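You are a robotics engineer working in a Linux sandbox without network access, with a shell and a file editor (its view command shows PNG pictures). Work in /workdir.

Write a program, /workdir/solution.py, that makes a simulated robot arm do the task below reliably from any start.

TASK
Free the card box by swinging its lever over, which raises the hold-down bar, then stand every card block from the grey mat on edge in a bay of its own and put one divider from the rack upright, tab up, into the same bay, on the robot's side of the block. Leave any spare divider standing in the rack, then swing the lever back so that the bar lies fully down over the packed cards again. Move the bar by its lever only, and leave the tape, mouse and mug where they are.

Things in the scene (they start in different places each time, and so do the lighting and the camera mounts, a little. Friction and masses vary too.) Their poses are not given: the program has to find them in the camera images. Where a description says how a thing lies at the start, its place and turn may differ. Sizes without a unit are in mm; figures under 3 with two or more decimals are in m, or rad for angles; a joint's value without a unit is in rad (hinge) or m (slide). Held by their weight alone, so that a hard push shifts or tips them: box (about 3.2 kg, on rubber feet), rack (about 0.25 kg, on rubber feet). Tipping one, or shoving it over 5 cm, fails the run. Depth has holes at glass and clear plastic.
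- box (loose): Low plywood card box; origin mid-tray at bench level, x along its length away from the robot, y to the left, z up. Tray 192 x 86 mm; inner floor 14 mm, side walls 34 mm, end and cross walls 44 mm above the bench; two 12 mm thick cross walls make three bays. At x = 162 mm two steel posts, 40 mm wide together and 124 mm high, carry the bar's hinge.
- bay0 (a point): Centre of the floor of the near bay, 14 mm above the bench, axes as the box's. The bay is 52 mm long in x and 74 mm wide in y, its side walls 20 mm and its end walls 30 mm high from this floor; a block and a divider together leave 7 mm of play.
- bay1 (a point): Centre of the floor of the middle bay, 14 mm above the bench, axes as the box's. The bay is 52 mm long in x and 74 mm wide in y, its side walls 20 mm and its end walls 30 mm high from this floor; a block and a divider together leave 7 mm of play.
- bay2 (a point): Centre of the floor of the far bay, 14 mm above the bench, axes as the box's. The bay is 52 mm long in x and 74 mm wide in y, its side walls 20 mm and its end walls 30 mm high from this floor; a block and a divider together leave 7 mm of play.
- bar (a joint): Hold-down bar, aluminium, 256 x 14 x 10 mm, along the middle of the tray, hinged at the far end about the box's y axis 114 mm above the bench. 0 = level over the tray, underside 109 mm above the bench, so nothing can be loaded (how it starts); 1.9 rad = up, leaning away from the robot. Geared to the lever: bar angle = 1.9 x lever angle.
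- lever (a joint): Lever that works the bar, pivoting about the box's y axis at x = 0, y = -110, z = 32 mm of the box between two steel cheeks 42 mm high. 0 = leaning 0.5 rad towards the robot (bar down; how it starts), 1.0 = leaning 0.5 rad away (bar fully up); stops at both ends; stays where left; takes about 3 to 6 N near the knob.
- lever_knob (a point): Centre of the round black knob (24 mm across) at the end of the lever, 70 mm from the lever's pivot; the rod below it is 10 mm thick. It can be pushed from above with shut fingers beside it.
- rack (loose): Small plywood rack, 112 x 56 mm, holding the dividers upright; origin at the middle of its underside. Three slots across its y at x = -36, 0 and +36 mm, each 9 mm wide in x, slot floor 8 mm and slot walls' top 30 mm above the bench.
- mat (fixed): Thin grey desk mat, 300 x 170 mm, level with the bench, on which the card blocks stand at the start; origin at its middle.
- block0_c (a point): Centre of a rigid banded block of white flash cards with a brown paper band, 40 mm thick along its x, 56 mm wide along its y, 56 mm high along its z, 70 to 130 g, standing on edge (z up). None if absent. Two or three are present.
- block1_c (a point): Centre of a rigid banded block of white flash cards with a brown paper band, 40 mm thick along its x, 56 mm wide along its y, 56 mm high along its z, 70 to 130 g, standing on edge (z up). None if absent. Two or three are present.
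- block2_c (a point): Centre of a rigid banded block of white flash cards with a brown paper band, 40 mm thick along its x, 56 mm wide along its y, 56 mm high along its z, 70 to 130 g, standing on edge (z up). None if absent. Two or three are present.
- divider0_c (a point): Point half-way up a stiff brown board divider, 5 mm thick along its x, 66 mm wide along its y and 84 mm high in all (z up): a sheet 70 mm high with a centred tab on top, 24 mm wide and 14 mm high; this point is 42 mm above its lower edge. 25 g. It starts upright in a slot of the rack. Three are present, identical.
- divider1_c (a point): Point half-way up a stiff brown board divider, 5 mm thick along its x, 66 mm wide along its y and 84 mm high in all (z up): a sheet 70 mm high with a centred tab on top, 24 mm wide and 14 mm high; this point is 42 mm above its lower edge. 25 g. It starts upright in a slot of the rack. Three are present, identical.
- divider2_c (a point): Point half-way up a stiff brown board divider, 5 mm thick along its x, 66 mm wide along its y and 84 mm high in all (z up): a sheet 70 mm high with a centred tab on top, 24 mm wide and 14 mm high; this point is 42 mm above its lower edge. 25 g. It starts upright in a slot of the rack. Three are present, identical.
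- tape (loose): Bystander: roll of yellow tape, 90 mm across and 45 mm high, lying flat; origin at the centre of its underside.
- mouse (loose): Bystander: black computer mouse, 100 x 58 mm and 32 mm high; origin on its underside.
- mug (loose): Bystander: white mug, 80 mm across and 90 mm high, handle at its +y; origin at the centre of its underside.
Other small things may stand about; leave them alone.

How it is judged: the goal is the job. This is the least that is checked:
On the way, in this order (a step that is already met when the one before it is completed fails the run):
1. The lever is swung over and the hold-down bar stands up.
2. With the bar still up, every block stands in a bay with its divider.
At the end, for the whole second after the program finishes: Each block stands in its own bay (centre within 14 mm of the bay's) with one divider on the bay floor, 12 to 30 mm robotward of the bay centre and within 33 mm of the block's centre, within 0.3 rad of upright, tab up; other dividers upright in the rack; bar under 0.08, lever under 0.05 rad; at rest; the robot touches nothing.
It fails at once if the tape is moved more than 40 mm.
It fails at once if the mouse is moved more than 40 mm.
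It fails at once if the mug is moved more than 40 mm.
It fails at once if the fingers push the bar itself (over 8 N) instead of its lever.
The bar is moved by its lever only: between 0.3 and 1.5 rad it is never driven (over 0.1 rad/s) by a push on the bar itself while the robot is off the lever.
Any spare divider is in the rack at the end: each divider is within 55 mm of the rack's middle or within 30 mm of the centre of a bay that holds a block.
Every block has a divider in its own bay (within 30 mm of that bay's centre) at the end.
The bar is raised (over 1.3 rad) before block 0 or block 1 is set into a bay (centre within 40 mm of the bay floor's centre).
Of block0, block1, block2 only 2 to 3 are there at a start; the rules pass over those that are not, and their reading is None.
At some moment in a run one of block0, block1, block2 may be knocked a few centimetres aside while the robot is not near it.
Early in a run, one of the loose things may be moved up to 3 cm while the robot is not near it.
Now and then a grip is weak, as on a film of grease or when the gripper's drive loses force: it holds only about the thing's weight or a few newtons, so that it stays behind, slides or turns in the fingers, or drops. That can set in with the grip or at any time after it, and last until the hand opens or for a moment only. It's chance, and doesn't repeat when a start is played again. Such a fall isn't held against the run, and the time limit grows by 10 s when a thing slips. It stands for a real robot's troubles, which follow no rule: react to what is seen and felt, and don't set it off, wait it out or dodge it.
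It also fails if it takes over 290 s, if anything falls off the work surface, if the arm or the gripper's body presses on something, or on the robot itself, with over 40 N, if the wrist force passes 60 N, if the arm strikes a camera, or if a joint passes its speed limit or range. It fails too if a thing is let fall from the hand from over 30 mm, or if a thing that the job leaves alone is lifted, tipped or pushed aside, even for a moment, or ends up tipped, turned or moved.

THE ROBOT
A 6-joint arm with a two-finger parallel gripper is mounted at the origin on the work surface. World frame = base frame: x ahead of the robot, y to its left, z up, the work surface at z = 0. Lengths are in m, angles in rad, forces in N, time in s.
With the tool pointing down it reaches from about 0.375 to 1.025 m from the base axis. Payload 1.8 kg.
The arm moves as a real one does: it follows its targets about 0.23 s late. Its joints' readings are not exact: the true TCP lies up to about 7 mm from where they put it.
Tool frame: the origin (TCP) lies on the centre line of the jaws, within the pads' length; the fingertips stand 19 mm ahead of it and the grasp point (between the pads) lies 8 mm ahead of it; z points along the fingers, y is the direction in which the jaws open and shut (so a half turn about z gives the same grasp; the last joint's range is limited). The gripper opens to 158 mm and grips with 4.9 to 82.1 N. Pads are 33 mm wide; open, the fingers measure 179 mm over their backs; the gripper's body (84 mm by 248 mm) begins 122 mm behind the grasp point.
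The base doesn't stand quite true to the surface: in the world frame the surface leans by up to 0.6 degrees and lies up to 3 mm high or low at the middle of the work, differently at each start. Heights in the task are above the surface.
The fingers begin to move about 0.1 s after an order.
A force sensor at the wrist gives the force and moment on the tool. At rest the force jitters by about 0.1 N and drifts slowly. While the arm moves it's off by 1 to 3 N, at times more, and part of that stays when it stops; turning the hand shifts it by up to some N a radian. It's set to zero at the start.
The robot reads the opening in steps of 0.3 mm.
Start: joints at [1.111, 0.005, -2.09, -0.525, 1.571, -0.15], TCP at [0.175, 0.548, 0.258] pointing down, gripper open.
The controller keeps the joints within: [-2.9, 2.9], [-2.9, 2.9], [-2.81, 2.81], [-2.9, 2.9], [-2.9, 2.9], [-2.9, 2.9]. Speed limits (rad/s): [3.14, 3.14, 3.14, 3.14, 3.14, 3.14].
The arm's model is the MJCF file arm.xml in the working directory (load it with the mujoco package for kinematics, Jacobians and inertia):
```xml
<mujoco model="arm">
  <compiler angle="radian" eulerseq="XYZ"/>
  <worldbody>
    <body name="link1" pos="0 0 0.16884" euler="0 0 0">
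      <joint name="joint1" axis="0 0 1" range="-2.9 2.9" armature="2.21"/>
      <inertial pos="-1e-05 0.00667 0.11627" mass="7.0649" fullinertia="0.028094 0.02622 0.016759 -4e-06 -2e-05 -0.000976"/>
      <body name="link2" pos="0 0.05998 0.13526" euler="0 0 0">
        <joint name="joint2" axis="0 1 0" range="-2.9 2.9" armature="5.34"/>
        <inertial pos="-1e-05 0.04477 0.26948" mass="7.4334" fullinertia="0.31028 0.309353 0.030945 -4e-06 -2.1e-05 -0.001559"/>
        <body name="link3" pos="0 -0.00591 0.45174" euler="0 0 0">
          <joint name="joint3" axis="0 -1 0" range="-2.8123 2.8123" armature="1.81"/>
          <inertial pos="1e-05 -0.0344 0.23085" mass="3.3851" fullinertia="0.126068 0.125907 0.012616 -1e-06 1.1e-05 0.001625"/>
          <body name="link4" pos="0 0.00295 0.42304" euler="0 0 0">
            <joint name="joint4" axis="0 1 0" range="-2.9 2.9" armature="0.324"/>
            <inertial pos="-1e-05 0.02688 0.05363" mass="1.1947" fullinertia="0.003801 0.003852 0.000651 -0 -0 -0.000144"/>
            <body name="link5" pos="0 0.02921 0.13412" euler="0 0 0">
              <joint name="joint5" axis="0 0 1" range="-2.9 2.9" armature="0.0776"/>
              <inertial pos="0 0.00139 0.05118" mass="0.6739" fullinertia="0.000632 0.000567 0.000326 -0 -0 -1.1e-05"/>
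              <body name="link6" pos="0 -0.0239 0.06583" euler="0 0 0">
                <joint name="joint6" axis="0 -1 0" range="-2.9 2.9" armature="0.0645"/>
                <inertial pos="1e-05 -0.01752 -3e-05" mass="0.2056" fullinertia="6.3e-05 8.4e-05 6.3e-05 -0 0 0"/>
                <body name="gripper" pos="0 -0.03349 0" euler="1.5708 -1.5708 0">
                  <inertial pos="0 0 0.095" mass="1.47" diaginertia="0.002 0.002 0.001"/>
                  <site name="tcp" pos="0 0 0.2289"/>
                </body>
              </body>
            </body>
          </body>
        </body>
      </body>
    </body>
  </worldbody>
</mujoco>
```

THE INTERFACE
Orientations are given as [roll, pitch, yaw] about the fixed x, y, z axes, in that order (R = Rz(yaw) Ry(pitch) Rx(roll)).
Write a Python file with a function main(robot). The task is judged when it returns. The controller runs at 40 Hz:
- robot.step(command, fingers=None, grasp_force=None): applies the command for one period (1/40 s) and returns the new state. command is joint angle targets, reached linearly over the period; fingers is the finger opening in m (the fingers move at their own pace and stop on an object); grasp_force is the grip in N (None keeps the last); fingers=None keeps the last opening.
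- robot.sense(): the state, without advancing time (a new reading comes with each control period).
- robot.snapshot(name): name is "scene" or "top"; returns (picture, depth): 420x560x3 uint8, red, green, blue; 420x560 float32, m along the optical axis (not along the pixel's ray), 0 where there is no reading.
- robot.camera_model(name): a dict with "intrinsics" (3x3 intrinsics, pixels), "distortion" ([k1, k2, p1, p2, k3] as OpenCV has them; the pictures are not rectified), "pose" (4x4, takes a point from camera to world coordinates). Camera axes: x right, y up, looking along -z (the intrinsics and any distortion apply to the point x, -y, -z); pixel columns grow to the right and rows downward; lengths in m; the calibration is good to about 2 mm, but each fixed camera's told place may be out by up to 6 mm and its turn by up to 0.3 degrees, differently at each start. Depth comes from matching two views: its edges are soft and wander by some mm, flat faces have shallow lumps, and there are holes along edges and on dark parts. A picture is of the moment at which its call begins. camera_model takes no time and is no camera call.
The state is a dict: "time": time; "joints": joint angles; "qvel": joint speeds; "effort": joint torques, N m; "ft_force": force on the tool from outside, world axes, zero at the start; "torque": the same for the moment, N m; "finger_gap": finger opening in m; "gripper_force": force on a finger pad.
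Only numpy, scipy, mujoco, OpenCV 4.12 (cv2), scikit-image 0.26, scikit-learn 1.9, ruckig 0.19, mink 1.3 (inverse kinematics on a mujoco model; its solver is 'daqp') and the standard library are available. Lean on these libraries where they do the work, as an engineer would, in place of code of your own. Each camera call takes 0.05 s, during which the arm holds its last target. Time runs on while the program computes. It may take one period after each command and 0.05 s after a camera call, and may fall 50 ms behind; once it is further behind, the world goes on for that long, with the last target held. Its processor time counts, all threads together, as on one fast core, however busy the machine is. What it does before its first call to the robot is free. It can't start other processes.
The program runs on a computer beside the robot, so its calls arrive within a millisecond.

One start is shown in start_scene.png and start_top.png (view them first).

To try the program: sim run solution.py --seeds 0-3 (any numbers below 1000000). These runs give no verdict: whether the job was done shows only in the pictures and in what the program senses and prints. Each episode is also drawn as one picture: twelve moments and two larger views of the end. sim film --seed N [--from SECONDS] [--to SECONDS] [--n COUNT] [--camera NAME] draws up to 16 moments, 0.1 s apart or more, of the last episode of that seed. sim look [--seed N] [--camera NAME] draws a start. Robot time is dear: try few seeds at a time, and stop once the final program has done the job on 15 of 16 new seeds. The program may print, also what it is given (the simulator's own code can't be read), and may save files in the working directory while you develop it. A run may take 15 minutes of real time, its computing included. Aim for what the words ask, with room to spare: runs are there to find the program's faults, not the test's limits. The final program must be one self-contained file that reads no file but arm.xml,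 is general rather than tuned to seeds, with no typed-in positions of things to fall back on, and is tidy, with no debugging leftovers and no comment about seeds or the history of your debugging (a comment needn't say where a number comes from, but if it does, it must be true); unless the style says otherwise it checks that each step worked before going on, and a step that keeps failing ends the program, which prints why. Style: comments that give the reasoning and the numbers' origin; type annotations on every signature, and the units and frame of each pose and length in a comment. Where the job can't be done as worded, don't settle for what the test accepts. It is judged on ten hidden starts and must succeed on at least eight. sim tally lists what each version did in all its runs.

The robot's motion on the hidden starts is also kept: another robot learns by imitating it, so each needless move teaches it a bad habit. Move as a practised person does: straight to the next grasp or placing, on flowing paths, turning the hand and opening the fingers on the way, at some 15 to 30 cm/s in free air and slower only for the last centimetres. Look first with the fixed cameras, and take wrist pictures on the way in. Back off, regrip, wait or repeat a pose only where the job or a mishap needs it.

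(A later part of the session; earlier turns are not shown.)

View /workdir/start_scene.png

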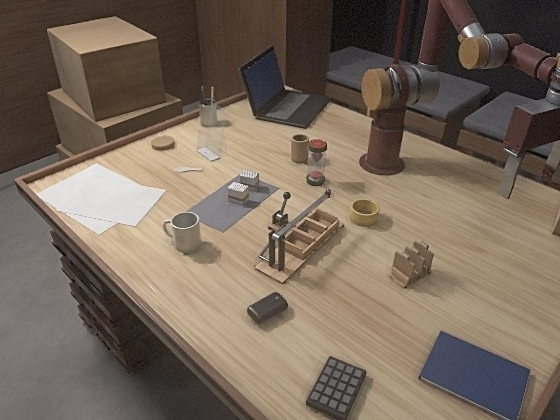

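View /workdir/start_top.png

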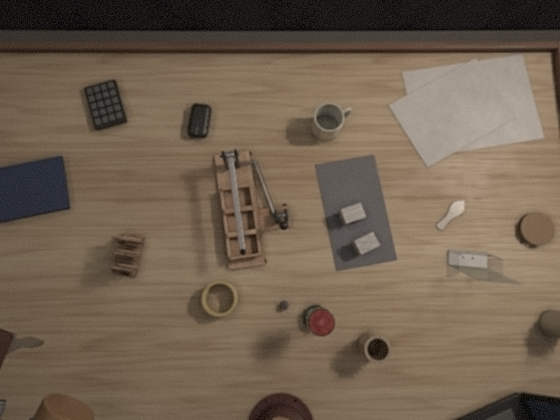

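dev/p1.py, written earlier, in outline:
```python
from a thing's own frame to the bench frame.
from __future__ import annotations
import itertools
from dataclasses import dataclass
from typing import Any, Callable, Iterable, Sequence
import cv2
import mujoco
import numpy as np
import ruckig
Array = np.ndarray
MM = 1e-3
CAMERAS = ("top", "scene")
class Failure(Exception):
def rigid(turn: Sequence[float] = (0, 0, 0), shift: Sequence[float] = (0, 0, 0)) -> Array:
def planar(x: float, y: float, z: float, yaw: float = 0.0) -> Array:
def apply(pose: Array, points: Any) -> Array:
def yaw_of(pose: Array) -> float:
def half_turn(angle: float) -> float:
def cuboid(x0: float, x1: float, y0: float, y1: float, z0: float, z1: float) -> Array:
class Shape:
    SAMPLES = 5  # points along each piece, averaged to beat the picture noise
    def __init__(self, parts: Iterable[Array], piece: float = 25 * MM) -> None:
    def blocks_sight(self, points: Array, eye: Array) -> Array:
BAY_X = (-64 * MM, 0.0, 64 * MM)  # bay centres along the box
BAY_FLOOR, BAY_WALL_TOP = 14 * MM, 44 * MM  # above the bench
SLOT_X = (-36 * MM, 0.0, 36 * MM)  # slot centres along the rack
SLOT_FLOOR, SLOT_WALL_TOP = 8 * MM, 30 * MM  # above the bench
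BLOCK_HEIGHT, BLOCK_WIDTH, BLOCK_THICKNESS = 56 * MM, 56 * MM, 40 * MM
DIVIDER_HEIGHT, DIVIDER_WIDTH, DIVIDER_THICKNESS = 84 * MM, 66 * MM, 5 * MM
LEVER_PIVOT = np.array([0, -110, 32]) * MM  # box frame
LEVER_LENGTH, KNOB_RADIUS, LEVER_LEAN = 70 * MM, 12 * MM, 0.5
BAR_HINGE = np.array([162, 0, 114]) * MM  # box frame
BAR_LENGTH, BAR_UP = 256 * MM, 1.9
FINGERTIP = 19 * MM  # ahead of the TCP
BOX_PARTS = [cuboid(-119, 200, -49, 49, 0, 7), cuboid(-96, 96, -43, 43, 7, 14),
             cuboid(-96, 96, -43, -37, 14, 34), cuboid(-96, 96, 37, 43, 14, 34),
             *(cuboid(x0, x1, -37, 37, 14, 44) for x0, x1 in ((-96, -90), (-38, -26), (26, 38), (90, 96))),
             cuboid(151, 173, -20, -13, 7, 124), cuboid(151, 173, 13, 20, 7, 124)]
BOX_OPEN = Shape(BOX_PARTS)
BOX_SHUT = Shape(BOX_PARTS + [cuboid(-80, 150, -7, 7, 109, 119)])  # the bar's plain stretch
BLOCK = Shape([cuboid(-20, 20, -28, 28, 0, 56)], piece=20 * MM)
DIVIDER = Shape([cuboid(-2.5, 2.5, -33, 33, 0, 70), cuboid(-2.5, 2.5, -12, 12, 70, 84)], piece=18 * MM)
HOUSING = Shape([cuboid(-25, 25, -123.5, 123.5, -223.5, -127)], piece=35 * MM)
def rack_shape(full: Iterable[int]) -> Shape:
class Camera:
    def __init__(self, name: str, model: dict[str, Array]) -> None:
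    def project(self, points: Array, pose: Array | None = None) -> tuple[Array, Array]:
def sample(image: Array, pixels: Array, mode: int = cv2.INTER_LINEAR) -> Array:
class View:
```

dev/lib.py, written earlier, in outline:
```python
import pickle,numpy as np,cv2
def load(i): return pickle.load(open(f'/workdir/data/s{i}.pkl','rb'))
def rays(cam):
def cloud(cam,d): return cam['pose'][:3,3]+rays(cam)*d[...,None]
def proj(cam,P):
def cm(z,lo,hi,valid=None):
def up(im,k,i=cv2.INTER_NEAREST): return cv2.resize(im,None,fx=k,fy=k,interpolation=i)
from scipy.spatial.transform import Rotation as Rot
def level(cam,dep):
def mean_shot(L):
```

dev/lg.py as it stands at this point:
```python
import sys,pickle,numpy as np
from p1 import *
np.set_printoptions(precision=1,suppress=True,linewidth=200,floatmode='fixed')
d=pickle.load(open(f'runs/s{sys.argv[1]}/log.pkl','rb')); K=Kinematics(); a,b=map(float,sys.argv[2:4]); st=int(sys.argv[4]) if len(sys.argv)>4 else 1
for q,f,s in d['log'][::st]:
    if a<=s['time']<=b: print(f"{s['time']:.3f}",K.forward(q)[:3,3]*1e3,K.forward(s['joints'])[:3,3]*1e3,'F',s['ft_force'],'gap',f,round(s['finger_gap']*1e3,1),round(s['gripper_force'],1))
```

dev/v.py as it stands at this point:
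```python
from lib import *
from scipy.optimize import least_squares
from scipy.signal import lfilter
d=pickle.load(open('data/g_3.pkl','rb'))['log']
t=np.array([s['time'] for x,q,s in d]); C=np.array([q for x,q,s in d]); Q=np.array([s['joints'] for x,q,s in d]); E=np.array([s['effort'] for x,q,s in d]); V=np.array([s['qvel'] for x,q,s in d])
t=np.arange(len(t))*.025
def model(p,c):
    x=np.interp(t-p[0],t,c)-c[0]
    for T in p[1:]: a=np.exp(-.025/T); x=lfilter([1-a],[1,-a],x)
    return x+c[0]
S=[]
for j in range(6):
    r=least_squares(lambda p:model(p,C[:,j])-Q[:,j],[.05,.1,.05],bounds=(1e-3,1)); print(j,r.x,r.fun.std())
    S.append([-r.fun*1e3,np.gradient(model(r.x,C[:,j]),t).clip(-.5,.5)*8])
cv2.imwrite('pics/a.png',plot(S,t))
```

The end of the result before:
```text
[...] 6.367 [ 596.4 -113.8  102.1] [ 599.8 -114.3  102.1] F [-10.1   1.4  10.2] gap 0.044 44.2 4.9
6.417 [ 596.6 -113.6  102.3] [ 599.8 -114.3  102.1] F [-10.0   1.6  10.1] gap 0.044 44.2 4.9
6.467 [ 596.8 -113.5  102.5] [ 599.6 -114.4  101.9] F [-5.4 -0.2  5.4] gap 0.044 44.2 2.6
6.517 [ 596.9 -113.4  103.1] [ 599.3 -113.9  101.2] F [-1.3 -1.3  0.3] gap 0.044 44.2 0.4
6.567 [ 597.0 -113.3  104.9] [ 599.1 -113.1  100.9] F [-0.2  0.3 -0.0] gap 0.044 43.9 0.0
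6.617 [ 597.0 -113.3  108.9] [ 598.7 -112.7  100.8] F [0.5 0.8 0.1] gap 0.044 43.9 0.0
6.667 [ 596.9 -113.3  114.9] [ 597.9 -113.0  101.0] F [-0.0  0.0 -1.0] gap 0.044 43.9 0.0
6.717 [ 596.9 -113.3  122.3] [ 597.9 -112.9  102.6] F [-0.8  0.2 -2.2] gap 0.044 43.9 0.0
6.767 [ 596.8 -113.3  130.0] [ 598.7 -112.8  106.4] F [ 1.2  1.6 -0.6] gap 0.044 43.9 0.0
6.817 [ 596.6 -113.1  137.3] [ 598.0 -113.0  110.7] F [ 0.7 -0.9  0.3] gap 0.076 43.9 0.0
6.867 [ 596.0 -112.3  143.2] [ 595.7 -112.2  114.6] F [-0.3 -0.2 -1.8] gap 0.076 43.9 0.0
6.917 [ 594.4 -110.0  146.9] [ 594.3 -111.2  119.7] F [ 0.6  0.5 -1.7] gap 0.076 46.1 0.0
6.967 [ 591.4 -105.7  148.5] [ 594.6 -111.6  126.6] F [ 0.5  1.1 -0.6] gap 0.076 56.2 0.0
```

```bash
cd /workdir; python dev/lg.py 3 27.6 30.2 2; echo; python dev/lg.py 3 31.0 32.8 2; echo;  python dev/lg.py 3 34.2 36 1; cat > dev/sh.py <<'E'
import sys,glob,pickle; from p1 import *; from lib import up
# sh.py seed t0 t1 cam [r]: crops round the TCP
d=pickle.load(open(f'runs/s{sys.argv[1]}/log.pkl','rb')); S=sum((pickle.load(open(f,'rb')) for f in sorted(glob.glob(f'runs/s{sys.argv[1]}/shots*'))),[])
K=Kinematics(); a,b=map(float,sys.argv[2:4]); r=int(sys.argv[5]) if len(sys.argv)>5 else 50; out=[]
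for n,st,(rgb,dep) in S:
    if a<=st['time']<=b and n==sys.argv[4]:
        c=Camera(n,d['cams'][n]).project(K.forward(st['joints'])[:3,3]-[0,0,.03])[0].astype(int)
        im=cv2.resize(cv2.copyMakeBorder(rgb,r,r,r,r,0)[c[1]:c[1]+2*r,c[0]:c[0]+2*r,::-1],(480,480),interpolation=cv2.INTER_CUBIC); cv2.putText(im,f"{st['time']:.2f}",(5,20),0,.7,(0,255,255),2); out.append(im)
out=out[:12]; out+=[0*out[0]]*(-len(out)%4); cv2.imwrite('pics/a.png',np.vstack([np.hstack(out[k:k+4]) for k in range(0,len(out),4)]))
E
python dev/sh.py 3 21 36 scene
```

View /workdir/pics/a.png

```text
27.617 [593.8 -11.6 184.8] [599.0 -60.0 207.7] F [ 2.4 -0.2 -0.2] gap 0.0 4.9 15.0
27.667 [593.4  -7.4 174.9] [598.0 -48.1 204.7] F [ 0.6 -0.4  0.6] gap 0.0 4.9 15.0
27.717 [593.3  -5.4 165.2] [596.6 -37.7 200.8] F [-1.0 -0.7  2.5] gap 0.0 4.9 15.0
27.767 [593.4  -4.8 156.4] [596.8 -28.7 196.1] F [-1.0  0.0  1.7] gap 0.0 4.9 15.0
27.817 [593.5  -4.7 149.6] [596.4 -22.1 189.1] F [0.6 0.4 1.9] gap 0.0 4.9 15.0
27.867 [593.6  -4.7 145.2] [595.3 -17.3 180.2] F [-0.2  1.2 -0.8] gap 0.0 4.9 15.0
27.917 [593.8  -4.7 142.7] [594.2 -13.8 171.4] F [ 0.8  2.0 -2.8] gap 0.0 4.9 15.0
27.967 [594.7  -4.7 140.5] [593.5 -11.6 163.6] F [ 1.2  0.1 -1.8] gap 0.0 4.9 15.0
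28.017 [596.2  -4.7 138.2] [593.2 -10.4 157.5] F [-0.2  0.4 -2.4] gap 0.0 4.9 15.0
28.067 [597.2  -4.6 136.0] [593.6  -9.7 152.8] F [-0.2 -0.1 -1.5] gap 0.0 4.9 15.0
28.117 [597.5  -4.6 133.7] [594.8  -9.0 149.2] F [ 0.3 -0.9 -0.9] gap 0.0 4.9 15.0
28.167 [597.5  -4.6 131.5] [596.0  -8.3 145.8] F [ 0.8 -0.1 -1.1] gap 0.0 4.9 15.0
28.217 [597.5  -4.6 129.2] [596.8  -7.6 142.6] F [ 0.3 -0.0 -1.1] gap 0.0 4.9 15.0
28.267 [597.6  -4.6 127.0] [597.3  -7.0 139.4] F [-0.6 -0.3 -0.6] gap 0.0 4.9 15.0
28.317 [597.6  -4.6 124.7] [597.5  -6.4 136.3] F [ 0.1  0.3 -0.8] gap 0.0 4.9 15.0
28.367 [597.6  -4.7 122.5] [597.6  -5.9 133.5] F [-0.6  0.4 -0.0] gap 0.0 4.9 15.0
28.417 [597.7  -4.7 120.2] [597.7  -5.5 130.8] F [0.6 0.4 0.1] gap 0.0 4.9 15.0
28.467 [597.7  -4.7 117.9] [597.8  -5.2 128.3] F [-0.2  0.6 -0.9] gap 0.0 4.9 15.0
28.517 [597.7  -4.7 115.7] [597.8  -4.9 125.9] F [ 0.2  1.1 -0.6] gap 0.0 4.9 15.0
28.567 [597.8  -4.7 113.4] [597.8  -4.8 123.4] F [ 0.1  0.2 -0.9] gap 0.0 4.9 15.0
28.617 [597.8  -4.7 111.2] [597.9  -4.7 121.1] F [-0.1  0.1 -1.0] gap 0.0 4.9 15.0
28.667 [597.8  -4.7 108.9] [597.9  -4.6 118.7] F [-0.2 -0.4 -0.9] gap 0.0 4.9 15.0
28.717 [597.9  -4.7 106.6] [597.9  -4.6 116.4] F [-0.1  0.4 -0.9] gap 0.0 4.9 15.0
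28.767 [597.9  -4.7 104.4] [598.0  -4.6 114.1] F [ 0.2 -0.1  0.3] gap 0.0 4.9 15.0
28.817 [598.0  -4.7 102.1] [598.3  -4.4 112.2] F [-0.2  0.8 -0.2] gap 0.0 4.9 15.0
28.867 [598.0  -4.7  99.9] [598.5  -4.1 109.9] F [-0.2  1.5 -0.2] gap 0.0 4.9 15.0
28.917 [598.0  -4.7  97.6] [598.1  -4.1 107.3] F [-0.7  0.8 -1.1] gap 0.0 4.9 15.0
28.967 [598.1  -4.7  95.4] [597.9  -4.1 104.8] F [ 0.0  0.4 -1.0] gap 0.0 4.9 15.0
29.017 [598.1  -4.7  93.4] [598.0  -4.1 102.6] F [ 0.5  0.8 -0.3] gap 0.0 4.9 15.0
29.067 [598.1  -4.7  92.5] [598.1  -4.1 100.4] F [ 0.1  0.5 -0.0] gap 0.0 4.9 15.0
29.117 [598.1  -4.7  92.4] [598.2  -4.1  98.3] F [ 0.3  0.5 -0.2] gap 0.0 4.9 15.0
29.167 [598.1  -4.7  92.4] [598.0  -4.1  96.2] F [ 0.1  1.1 -0.3] gap 0.0 4.9 15.0
29.217 [598.1  -4.7  92.4] [597.8  -4.1  94.6] F [-0.1  0.9 -0.5] gap 0.0 4.9 15.0
29.267 [598.1  -4.7  92.4] [597.8  -4.1  93.7] F [-0.4  1.0  0.5] gap 0.0 4.9 15.0
29.317 [598.1  -4.7  92.4] [598.4  -4.1  93.7] F [-0.8  1.5  1.7] gap 0.0 4.9 15.0
29.367 [598.5  -4.0  93.7] [598.7  -4.0  93.7] F [-1.7  1.7  3.7] gap 0.02 4.9 15.0
29.467 [598.5  -4.1  93.6] [598.7  -4.9  93.6] F [-0.1  0.5  0.2] gap 0.02 7.2 0.0
29.567 [598.6  -4.2  93.6] [598.2  -5.5  93.1] F [-0.1  0.8 -0.3] gap 0.02 18.2 0.0
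29.617 [598.6  -4.2  93.7] [598.7  -5.0  93.5] F [0.1 1.3 0.2] gap 0.02 19.5 0.0
29.667 [598.6  -4.3  94.7] [598.5  -5.7  93.4] F [ 0.3 -0.5 -0.3] gap 0.02 19.8 0.0
29.717 [598.6  -4.3  97.5] [598.2  -5.7  93.0] F [-0.2 -0.4 -0.5] gap 0.02 19.8 0.0
29.767 [598.5  -4.3 102.7] [598.3  -5.0  93.2] F [ 0.1  0.9 -0.7] gap 0.02 19.8 0.0
29.817 [598.4  -4.3 109.9] [598.5  -5.4  93.4] F [1.1 0.4 0.2] gap 0.02 20.1 0.0
29.867 [598.3  -4.3 118.3] [596.6  -5.5  93.2] F [ 1.1 -0.9 -1.0] gap 0.02 20.1 0.0
29.917 [598.2  -4.5 127.1] [594.1  -4.5  94.6] F [ 0.9 -0.4 -2.0] gap 0.02 20.1 0.0
29.967 [598.0  -5.5 135.3] [593.4  -3.9  99.3] F [-1.1 -0.1 -0.9] gap 0.02 20.1 0.0
30.017 [597.9  -8.3 142.1] [594.8  -4.6 106.9] F [-0.6 -0.3  0.2] gap 0.022 20.1 0.0
30.067 [597.8 -13.5 146.6] [596.4  -4.8 115.4] F [0.6 0.0 0.1] gap 0.022 20.1 0.0
30.117 [597.6 -21.2 148.8] [597.0  -4.4 123.2] F [0.8 1.2 0.9] gap 0.022 21.4 0.0
30.167 [597.5 -31.4 149.5] [597.1  -4.7 130.0] F [0.9 0.9 1.7] gap 0.022 21.8 0.0

31.017 [ 588.8 -261.1  149.9] [ 596.0 -199.4  152.1] F [0.6 1.6 0.5] gap 0.022 22.1 0.0
31.067 [ 586.6 -274.8  149.9] [ 595.2 -213.0  152.1] F [ 1.3 -0.3  0.4] gap 0.022 22.1 0.0
31.117 [ 585.5 -287.2  149.4] [ 593.8 -226.9  152.1] F [ 0.1 -0.1  0.4] gap 0.022 22.1 0.0
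31.167 [ 585.3 -297.6  147.6] [ 592.1 -240.8  152.0] F [-0.8 -0.4  0.5] gap 0.022 22.1 0.0
31.217 [ 585.3 -305.5  143.7] [ 590.4 -254.4  151.9] F [-1.0  0.7  0.1] gap 0.022 22.1 0.0
31.267 [ 585.3 -310.8  137.4] [ 589.2 -267.4  151.6] F [-0.7  0.3 -0.0] gap 0.022 22.1 0.0
31.317 [ 585.4 -313.8  129.6] [ 588.4 -279.1  150.7] F [ 0.2 -1.8  0.3] gap 0.022 22.1 0.0
31.367 [ 585.5 -314.9  121.2] [ 587.4 -288.8  147.9] F [ 1.2 -1.1  0.9] gap 0.022 22.1 0.0
31.417 [ 585.6 -315.1  112.9] [ 586.1 -296.2  142.7] F [ 0.0 -0.8  1.0] gap 0.022 22.1 0.0
31.467 [ 585.7 -315.1  105.7] [ 585.4 -301.9  136.0] F [ 0.1 -0.9 -0.4] gap 0.022 22.1 0.0
31.517 [ 585.8 -315.2  100.5] [ 585.1 -306.1  128.7] F [ 0.5  0.6 -0.5] gap 0.022 22.1 0.0
31.567 [ 585.8 -315.2   97.4] [ 585.2 -308.8  121.3] F [ 0.1 -0.7  0.0] gap 0.022 22.1 0.0
31.617 [ 585.9 -315.2   95.4] [ 585.8 -311.0  114.7] F [-0.2  0.2 -0.6] gap 0.022 22.1 0.0
31.667 [ 585.9 -315.2   93.2] [ 586.6 -312.9  109.5] F [ 0.2  0.4 -0.1] gap 0.022 22.1 0.0
31.717 [ 585.9 -315.2   91.0] [ 587.4 -314.2  105.6] F [ 0.9 -1.1 -0.2] gap 0.022 22.1 0.0
31.767 [ 586.0 -315.2   88.7] [ 587.8 -314.9  102.2] F [ 0.5 -1.4 -0.2] gap 0.022 22.1 0.0
31.817 [ 586.0 -315.2   87.0] [ 587.6 -315.1   98.8] F [ 0.2  0.2 -0.5] gap 0.022 22.1 0.0
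31.867 [ 586.0 -315.2   86.4] [ 587.3 -315.0   95.7] F [ 0.0 -0.0 -1.5] gap 0.022 22.1 0.0
31.917 [ 586.0 -315.2   86.3] [ 587.0 -315.0   93.0] F [ 0.5  0.3 -1.5] gap 0.022 22.1 0.0
31.967 [ 586.0 -315.2   86.3] [ 586.7 -315.0   90.8] F [-0.2 -0.2 -0.7] gap 0.022 22.1 0.0
32.067 [ 586.0 -315.2   86.3] [ 586.4 -315.0   88.3] F [ 0.1  0.1 -0.5] gap 0.0 22.1 0.0
32.167 [ 585.9 -315.0   86.3] [ 586.6 -315.2   87.6] F [-0.6 -1.8 -1.4] gap 0.0 5.8 11.8
32.217 [ 585.9 -314.9   86.4] [ 587.0 -315.6   87.9] F [-0.5 -1.8  0.7] gap 0.0 4.9 15.0
32.267 [ 585.9 -314.8   86.9] [ 586.9 -315.0   87.5] F [-0.9  0.5  4.1] gap 0.0 4.9 15.0
32.317 [ 585.9 -314.8   88.7] [ 586.8 -315.3   87.5] F [ 0.2 -1.0  0.7] gap 0.0 4.9 15.0
32.367 [ 585.8 -314.7   92.6] [ 586.6 -315.1   87.3] F [-0.0 -0.4  0.6] gap 0.0 4.9 5.0
32.417 [ 585.7 -314.7   99.1] [ 586.3 -315.0   87.0] F [-0.0 -0.3  0.4] gap 0.0 4.9 2.9
32.467 [ 585.6 -314.7  108.0] [ 586.3 -314.8   87.0] F [ 0.1 -0.0 -0.7] gap 0.0 4.9 2.8
32.517 [ 585.4 -314.5  118.7] [ 585.4 -314.2   87.7] F [ 0.7 -0.9 -2.6] gap 0.0 5.2 2.7
32.567 [ 585.1 -313.4  130.3] [ 583.9 -313.1   90.7] F [ 1.3 -1.2 -2.6] gap 0.0 5.5 2.7
32.617 [ 584.4 -310.7  142.0] [ 582.9 -312.0   96.4] F [ 1.0 -0.5 -2.4] gap 0.0 5.5 2.9
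32.667 [ 583.3 -305.5  152.9] [ 582.7 -311.4  104.4] F [ 2.6  1.3 -1.1] gap 0.0 4.9 14.9
32.717 [ 581.8 -297.9  162.1] [ 582.3 -311.8  114.2] F [ 1.3  0.7 -0.8] gap 0.0 4.9 14.9
32.767 [ 579.9 -287.9  168.9] [ 581.6 -311.7  124.8] F [0.6 0.1 0.2] gap 0.0 4.9 15.0

34.217 [529.4  -5.2 142.4] [531.3 -11.5 163.5] F [1.0 0.2 0.6] gap 0.0 4.9 14.9
34.242 [529.7  -5.2 141.4] [530.7 -10.7 160.6] F [-0.5 -0.1 -0.8] gap 0.0 4.9 14.9
34.267 [530.3  -5.2 140.3] [530.1  -9.7 157.5] F [ 0.4 -0.2 -1.1] gap 0.0 4.9 14.9
34.292 [531.0  -5.2 139.2] [529.5  -8.9 154.6] F [ 0.5  0.1 -1.3] gap 0.0 4.9 14.9
34.317 [531.7  -5.1 138.1] [529.1  -8.2 152.0] F [ 0.4  0.1 -2.1] gap 0.0 4.9 14.9
34.342 [532.4  -5.1 137.0] [528.9  -7.7 149.7] F [-0.2  0.2 -1.9] gap 0.0 4.9 14.9
34.367 [532.8  -5.1 135.8] [529.0  -7.3 147.8] F [-0.8 -0.5 -1.6] gap 0.0 4.9 14.9
34.392 [533.0  -5.1 134.7] [529.3  -7.0 146.1] F [-1.0 -0.6 -1.0] gap 0.0 4.9 14.9
34.417 [533.1  -5.1 133.6] [529.9  -6.7 144.7] F [-0.5  0.2 -1.5] gap 0.0 4.9 14.9
34.442 [533.1  -5.1 132.4] [530.5  -6.5 143.4] F [-0.6 -0.4 -0.1] gap 0.0 4.9 14.9
34.467 [533.1  -5.1 131.3] [531.1  -6.3 142.2] F [-0.0  0.3 -0.2] gap 0.0 4.9 14.9
34.492 [533.1  -5.1 130.2] [531.6  -6.2 140.9] F [-0.0  0.1 -0.5] gap 0.0 4.9 14.9
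34.517 [533.1  -5.1 129.1] [532.1  -6.1 139.7] F [0.2 0.6 0.2] gap 0.0 4.9 14.9
34.542 [533.1  -5.1 127.9] [532.4  -5.9 138.4] F [ 0.7 -0.1 -0.3] gap 0.0 4.9 14.9
34.567 [533.2  -5.1 126.8] [532.6  -5.8 137.2] F [ 0.5 -0.4 -0.6] gap 0.0 4.9 14.9
34.592 [533.2  -5.1 125.7] [532.8  -5.7 135.9] F [ 0.1  0.1 -0.4] gap 0.0 4.9 14.9
34.617 [533.2  -5.1 124.5] [532.9  -5.6 134.6] F [ 0.6  0.0 -0.5] gap 0.0 4.9 14.9
34.642 [533.2  -5.1 123.4] [532.9  -5.5 133.4] F [ 0.2  0.2 -0.5] gap 0.0 4.9 14.9
34.667 [533.2  -5.1 122.3] [533.0  -5.4 132.2] F [ 0.3  0.3 -0.0] gap 0.0 4.9 14.9
34.692 [533.2  -5.1 121.2] [533.1  -5.4 131.0] F [-0.1 -0.3 -0.4] gap 0.0 4.9 14.9
34.717 [533.3  -5.1 120.0] [533.1  -5.3 129.8] F [-0.0  0.1 -0.7] gap 0.0 4.9 14.9
34.742 [533.3  -5.1 118.9] [533.1  -5.3 128.7] F [-0.2 -0.2 -0.8] gap 0.0 4.9 14.9
34.767 [533.3  -5.1 117.8] [533.2  -5.2 127.5] F [-0.8  0.3 -0.5] gap 0.0 4.9 14.9
34.792 [533.3  -5.1 116.6] [533.2  -5.2 126.4] F [-0.4  0.1 -0.5] gap 0.0 4.9 14.9
34.817 [533.3  -5.1 115.5] [533.3  -5.2 125.2] F [-0.1  0.2 -0.3] gap 0.0 4.9 14.9
34.842 [533.4  -5.1 114.4] [533.3  -5.2 124.1] F [-0.2  0.2 -0.0] gap 0.0 4.9 14.9
34.867 [533.4  -5.1 113.2] [533.3  -5.2 123.0] F [-0.3 -0.1 -0.1] gap 0.0 4.9 14.9
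34.892 [533.4  -5.1 112.1] [533.4  -5.2 121.8] F [0.5 0.7 0.7] gap 0.0 4.9 14.9
34.917 [533.4  -5.1 111.0] [533.4  -5.2 120.7] F [0.5 0.1 0.3] gap 0.0 4.9 14.9
34.942 [533.4  -5.1 109.9] [533.4  -5.1 119.6] F [0.2 0.2 0.4] gap 0.0 4.9 14.9
34.967 [533.4  -5.1 108.7] [533.5  -5.1 118.4] F [0.3 0.5 0.3] gap 0.0 4.9 14.9
34.992 [533.5  -5.1 107.6] [533.5  -5.1 117.3] F [ 0.3  0.2 -0.3] gap 0.0 4.9 14.9
35.017 [533.5  -5.1 106.5] [533.5  -5.1 116.2] F [-0.1  0.7 -0.5] gap 0.0 4.9 14.9
35.042 [533.5  -5.1 105.3] [533.5  -5.2 115.0] F [-0.5  0.7 -0.8] gap 0.0 4.9 14.9
35.067 [533.5  -5.1 104.2] [533.5  -5.2 113.9] F [-0.9  0.3 -0.3] gap 0.0 4.9 14.9
35.092 [533.5  -5.1 103.1] [533.6  -5.2 112.8] F [-0.7  0.0  0.1] gap 0.0 4.9 14.9
35.117 [533.5  -5.1 102.0] [533.6  -5.2 111.6] F [-0.2 -0.3 -0.1] gap 0.0 4.9 14.9
35.142 [533.6  -5.1 100.8] [533.6  -5.2 110.5] F [-0.4 -0.2  0.3] gap 0.0 4.9 14.9
35.167 [533.6  -5.1  99.7] [533.6  -5.2 109.4] F [-0.8 -0.7 -0.3] gap 0.0 4.9 14.9
35.192 [533.6  -5.1  98.6] [533.6  -5.2 108.2] F [-0.8 -0.4 -0.6] gap 0.0 4.9 14.9
35.217 [533.6  -5.1  97.4] [533.7  -5.2 107.1] F [-0.1 -0.4 -0.8] gap 0.0 4.9 14.9
35.242 [533.6  -5.1  96.3] [533.7  -5.2 106.0] F [-0.1  0.0 -1.0] gap 0.0 4.9 14.9
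35.267 [533.7  -5.1  95.2] [533.8  -5.4 104.9] F [-2.1  0.9  4.0] gap 0.0 4.9 15.0
35.292 [533.7  -5.1  94.1] [534.8  -5.7 104.7] F [-2.4 -0.4  9.1] gap 0.0 4.9 15.0
```

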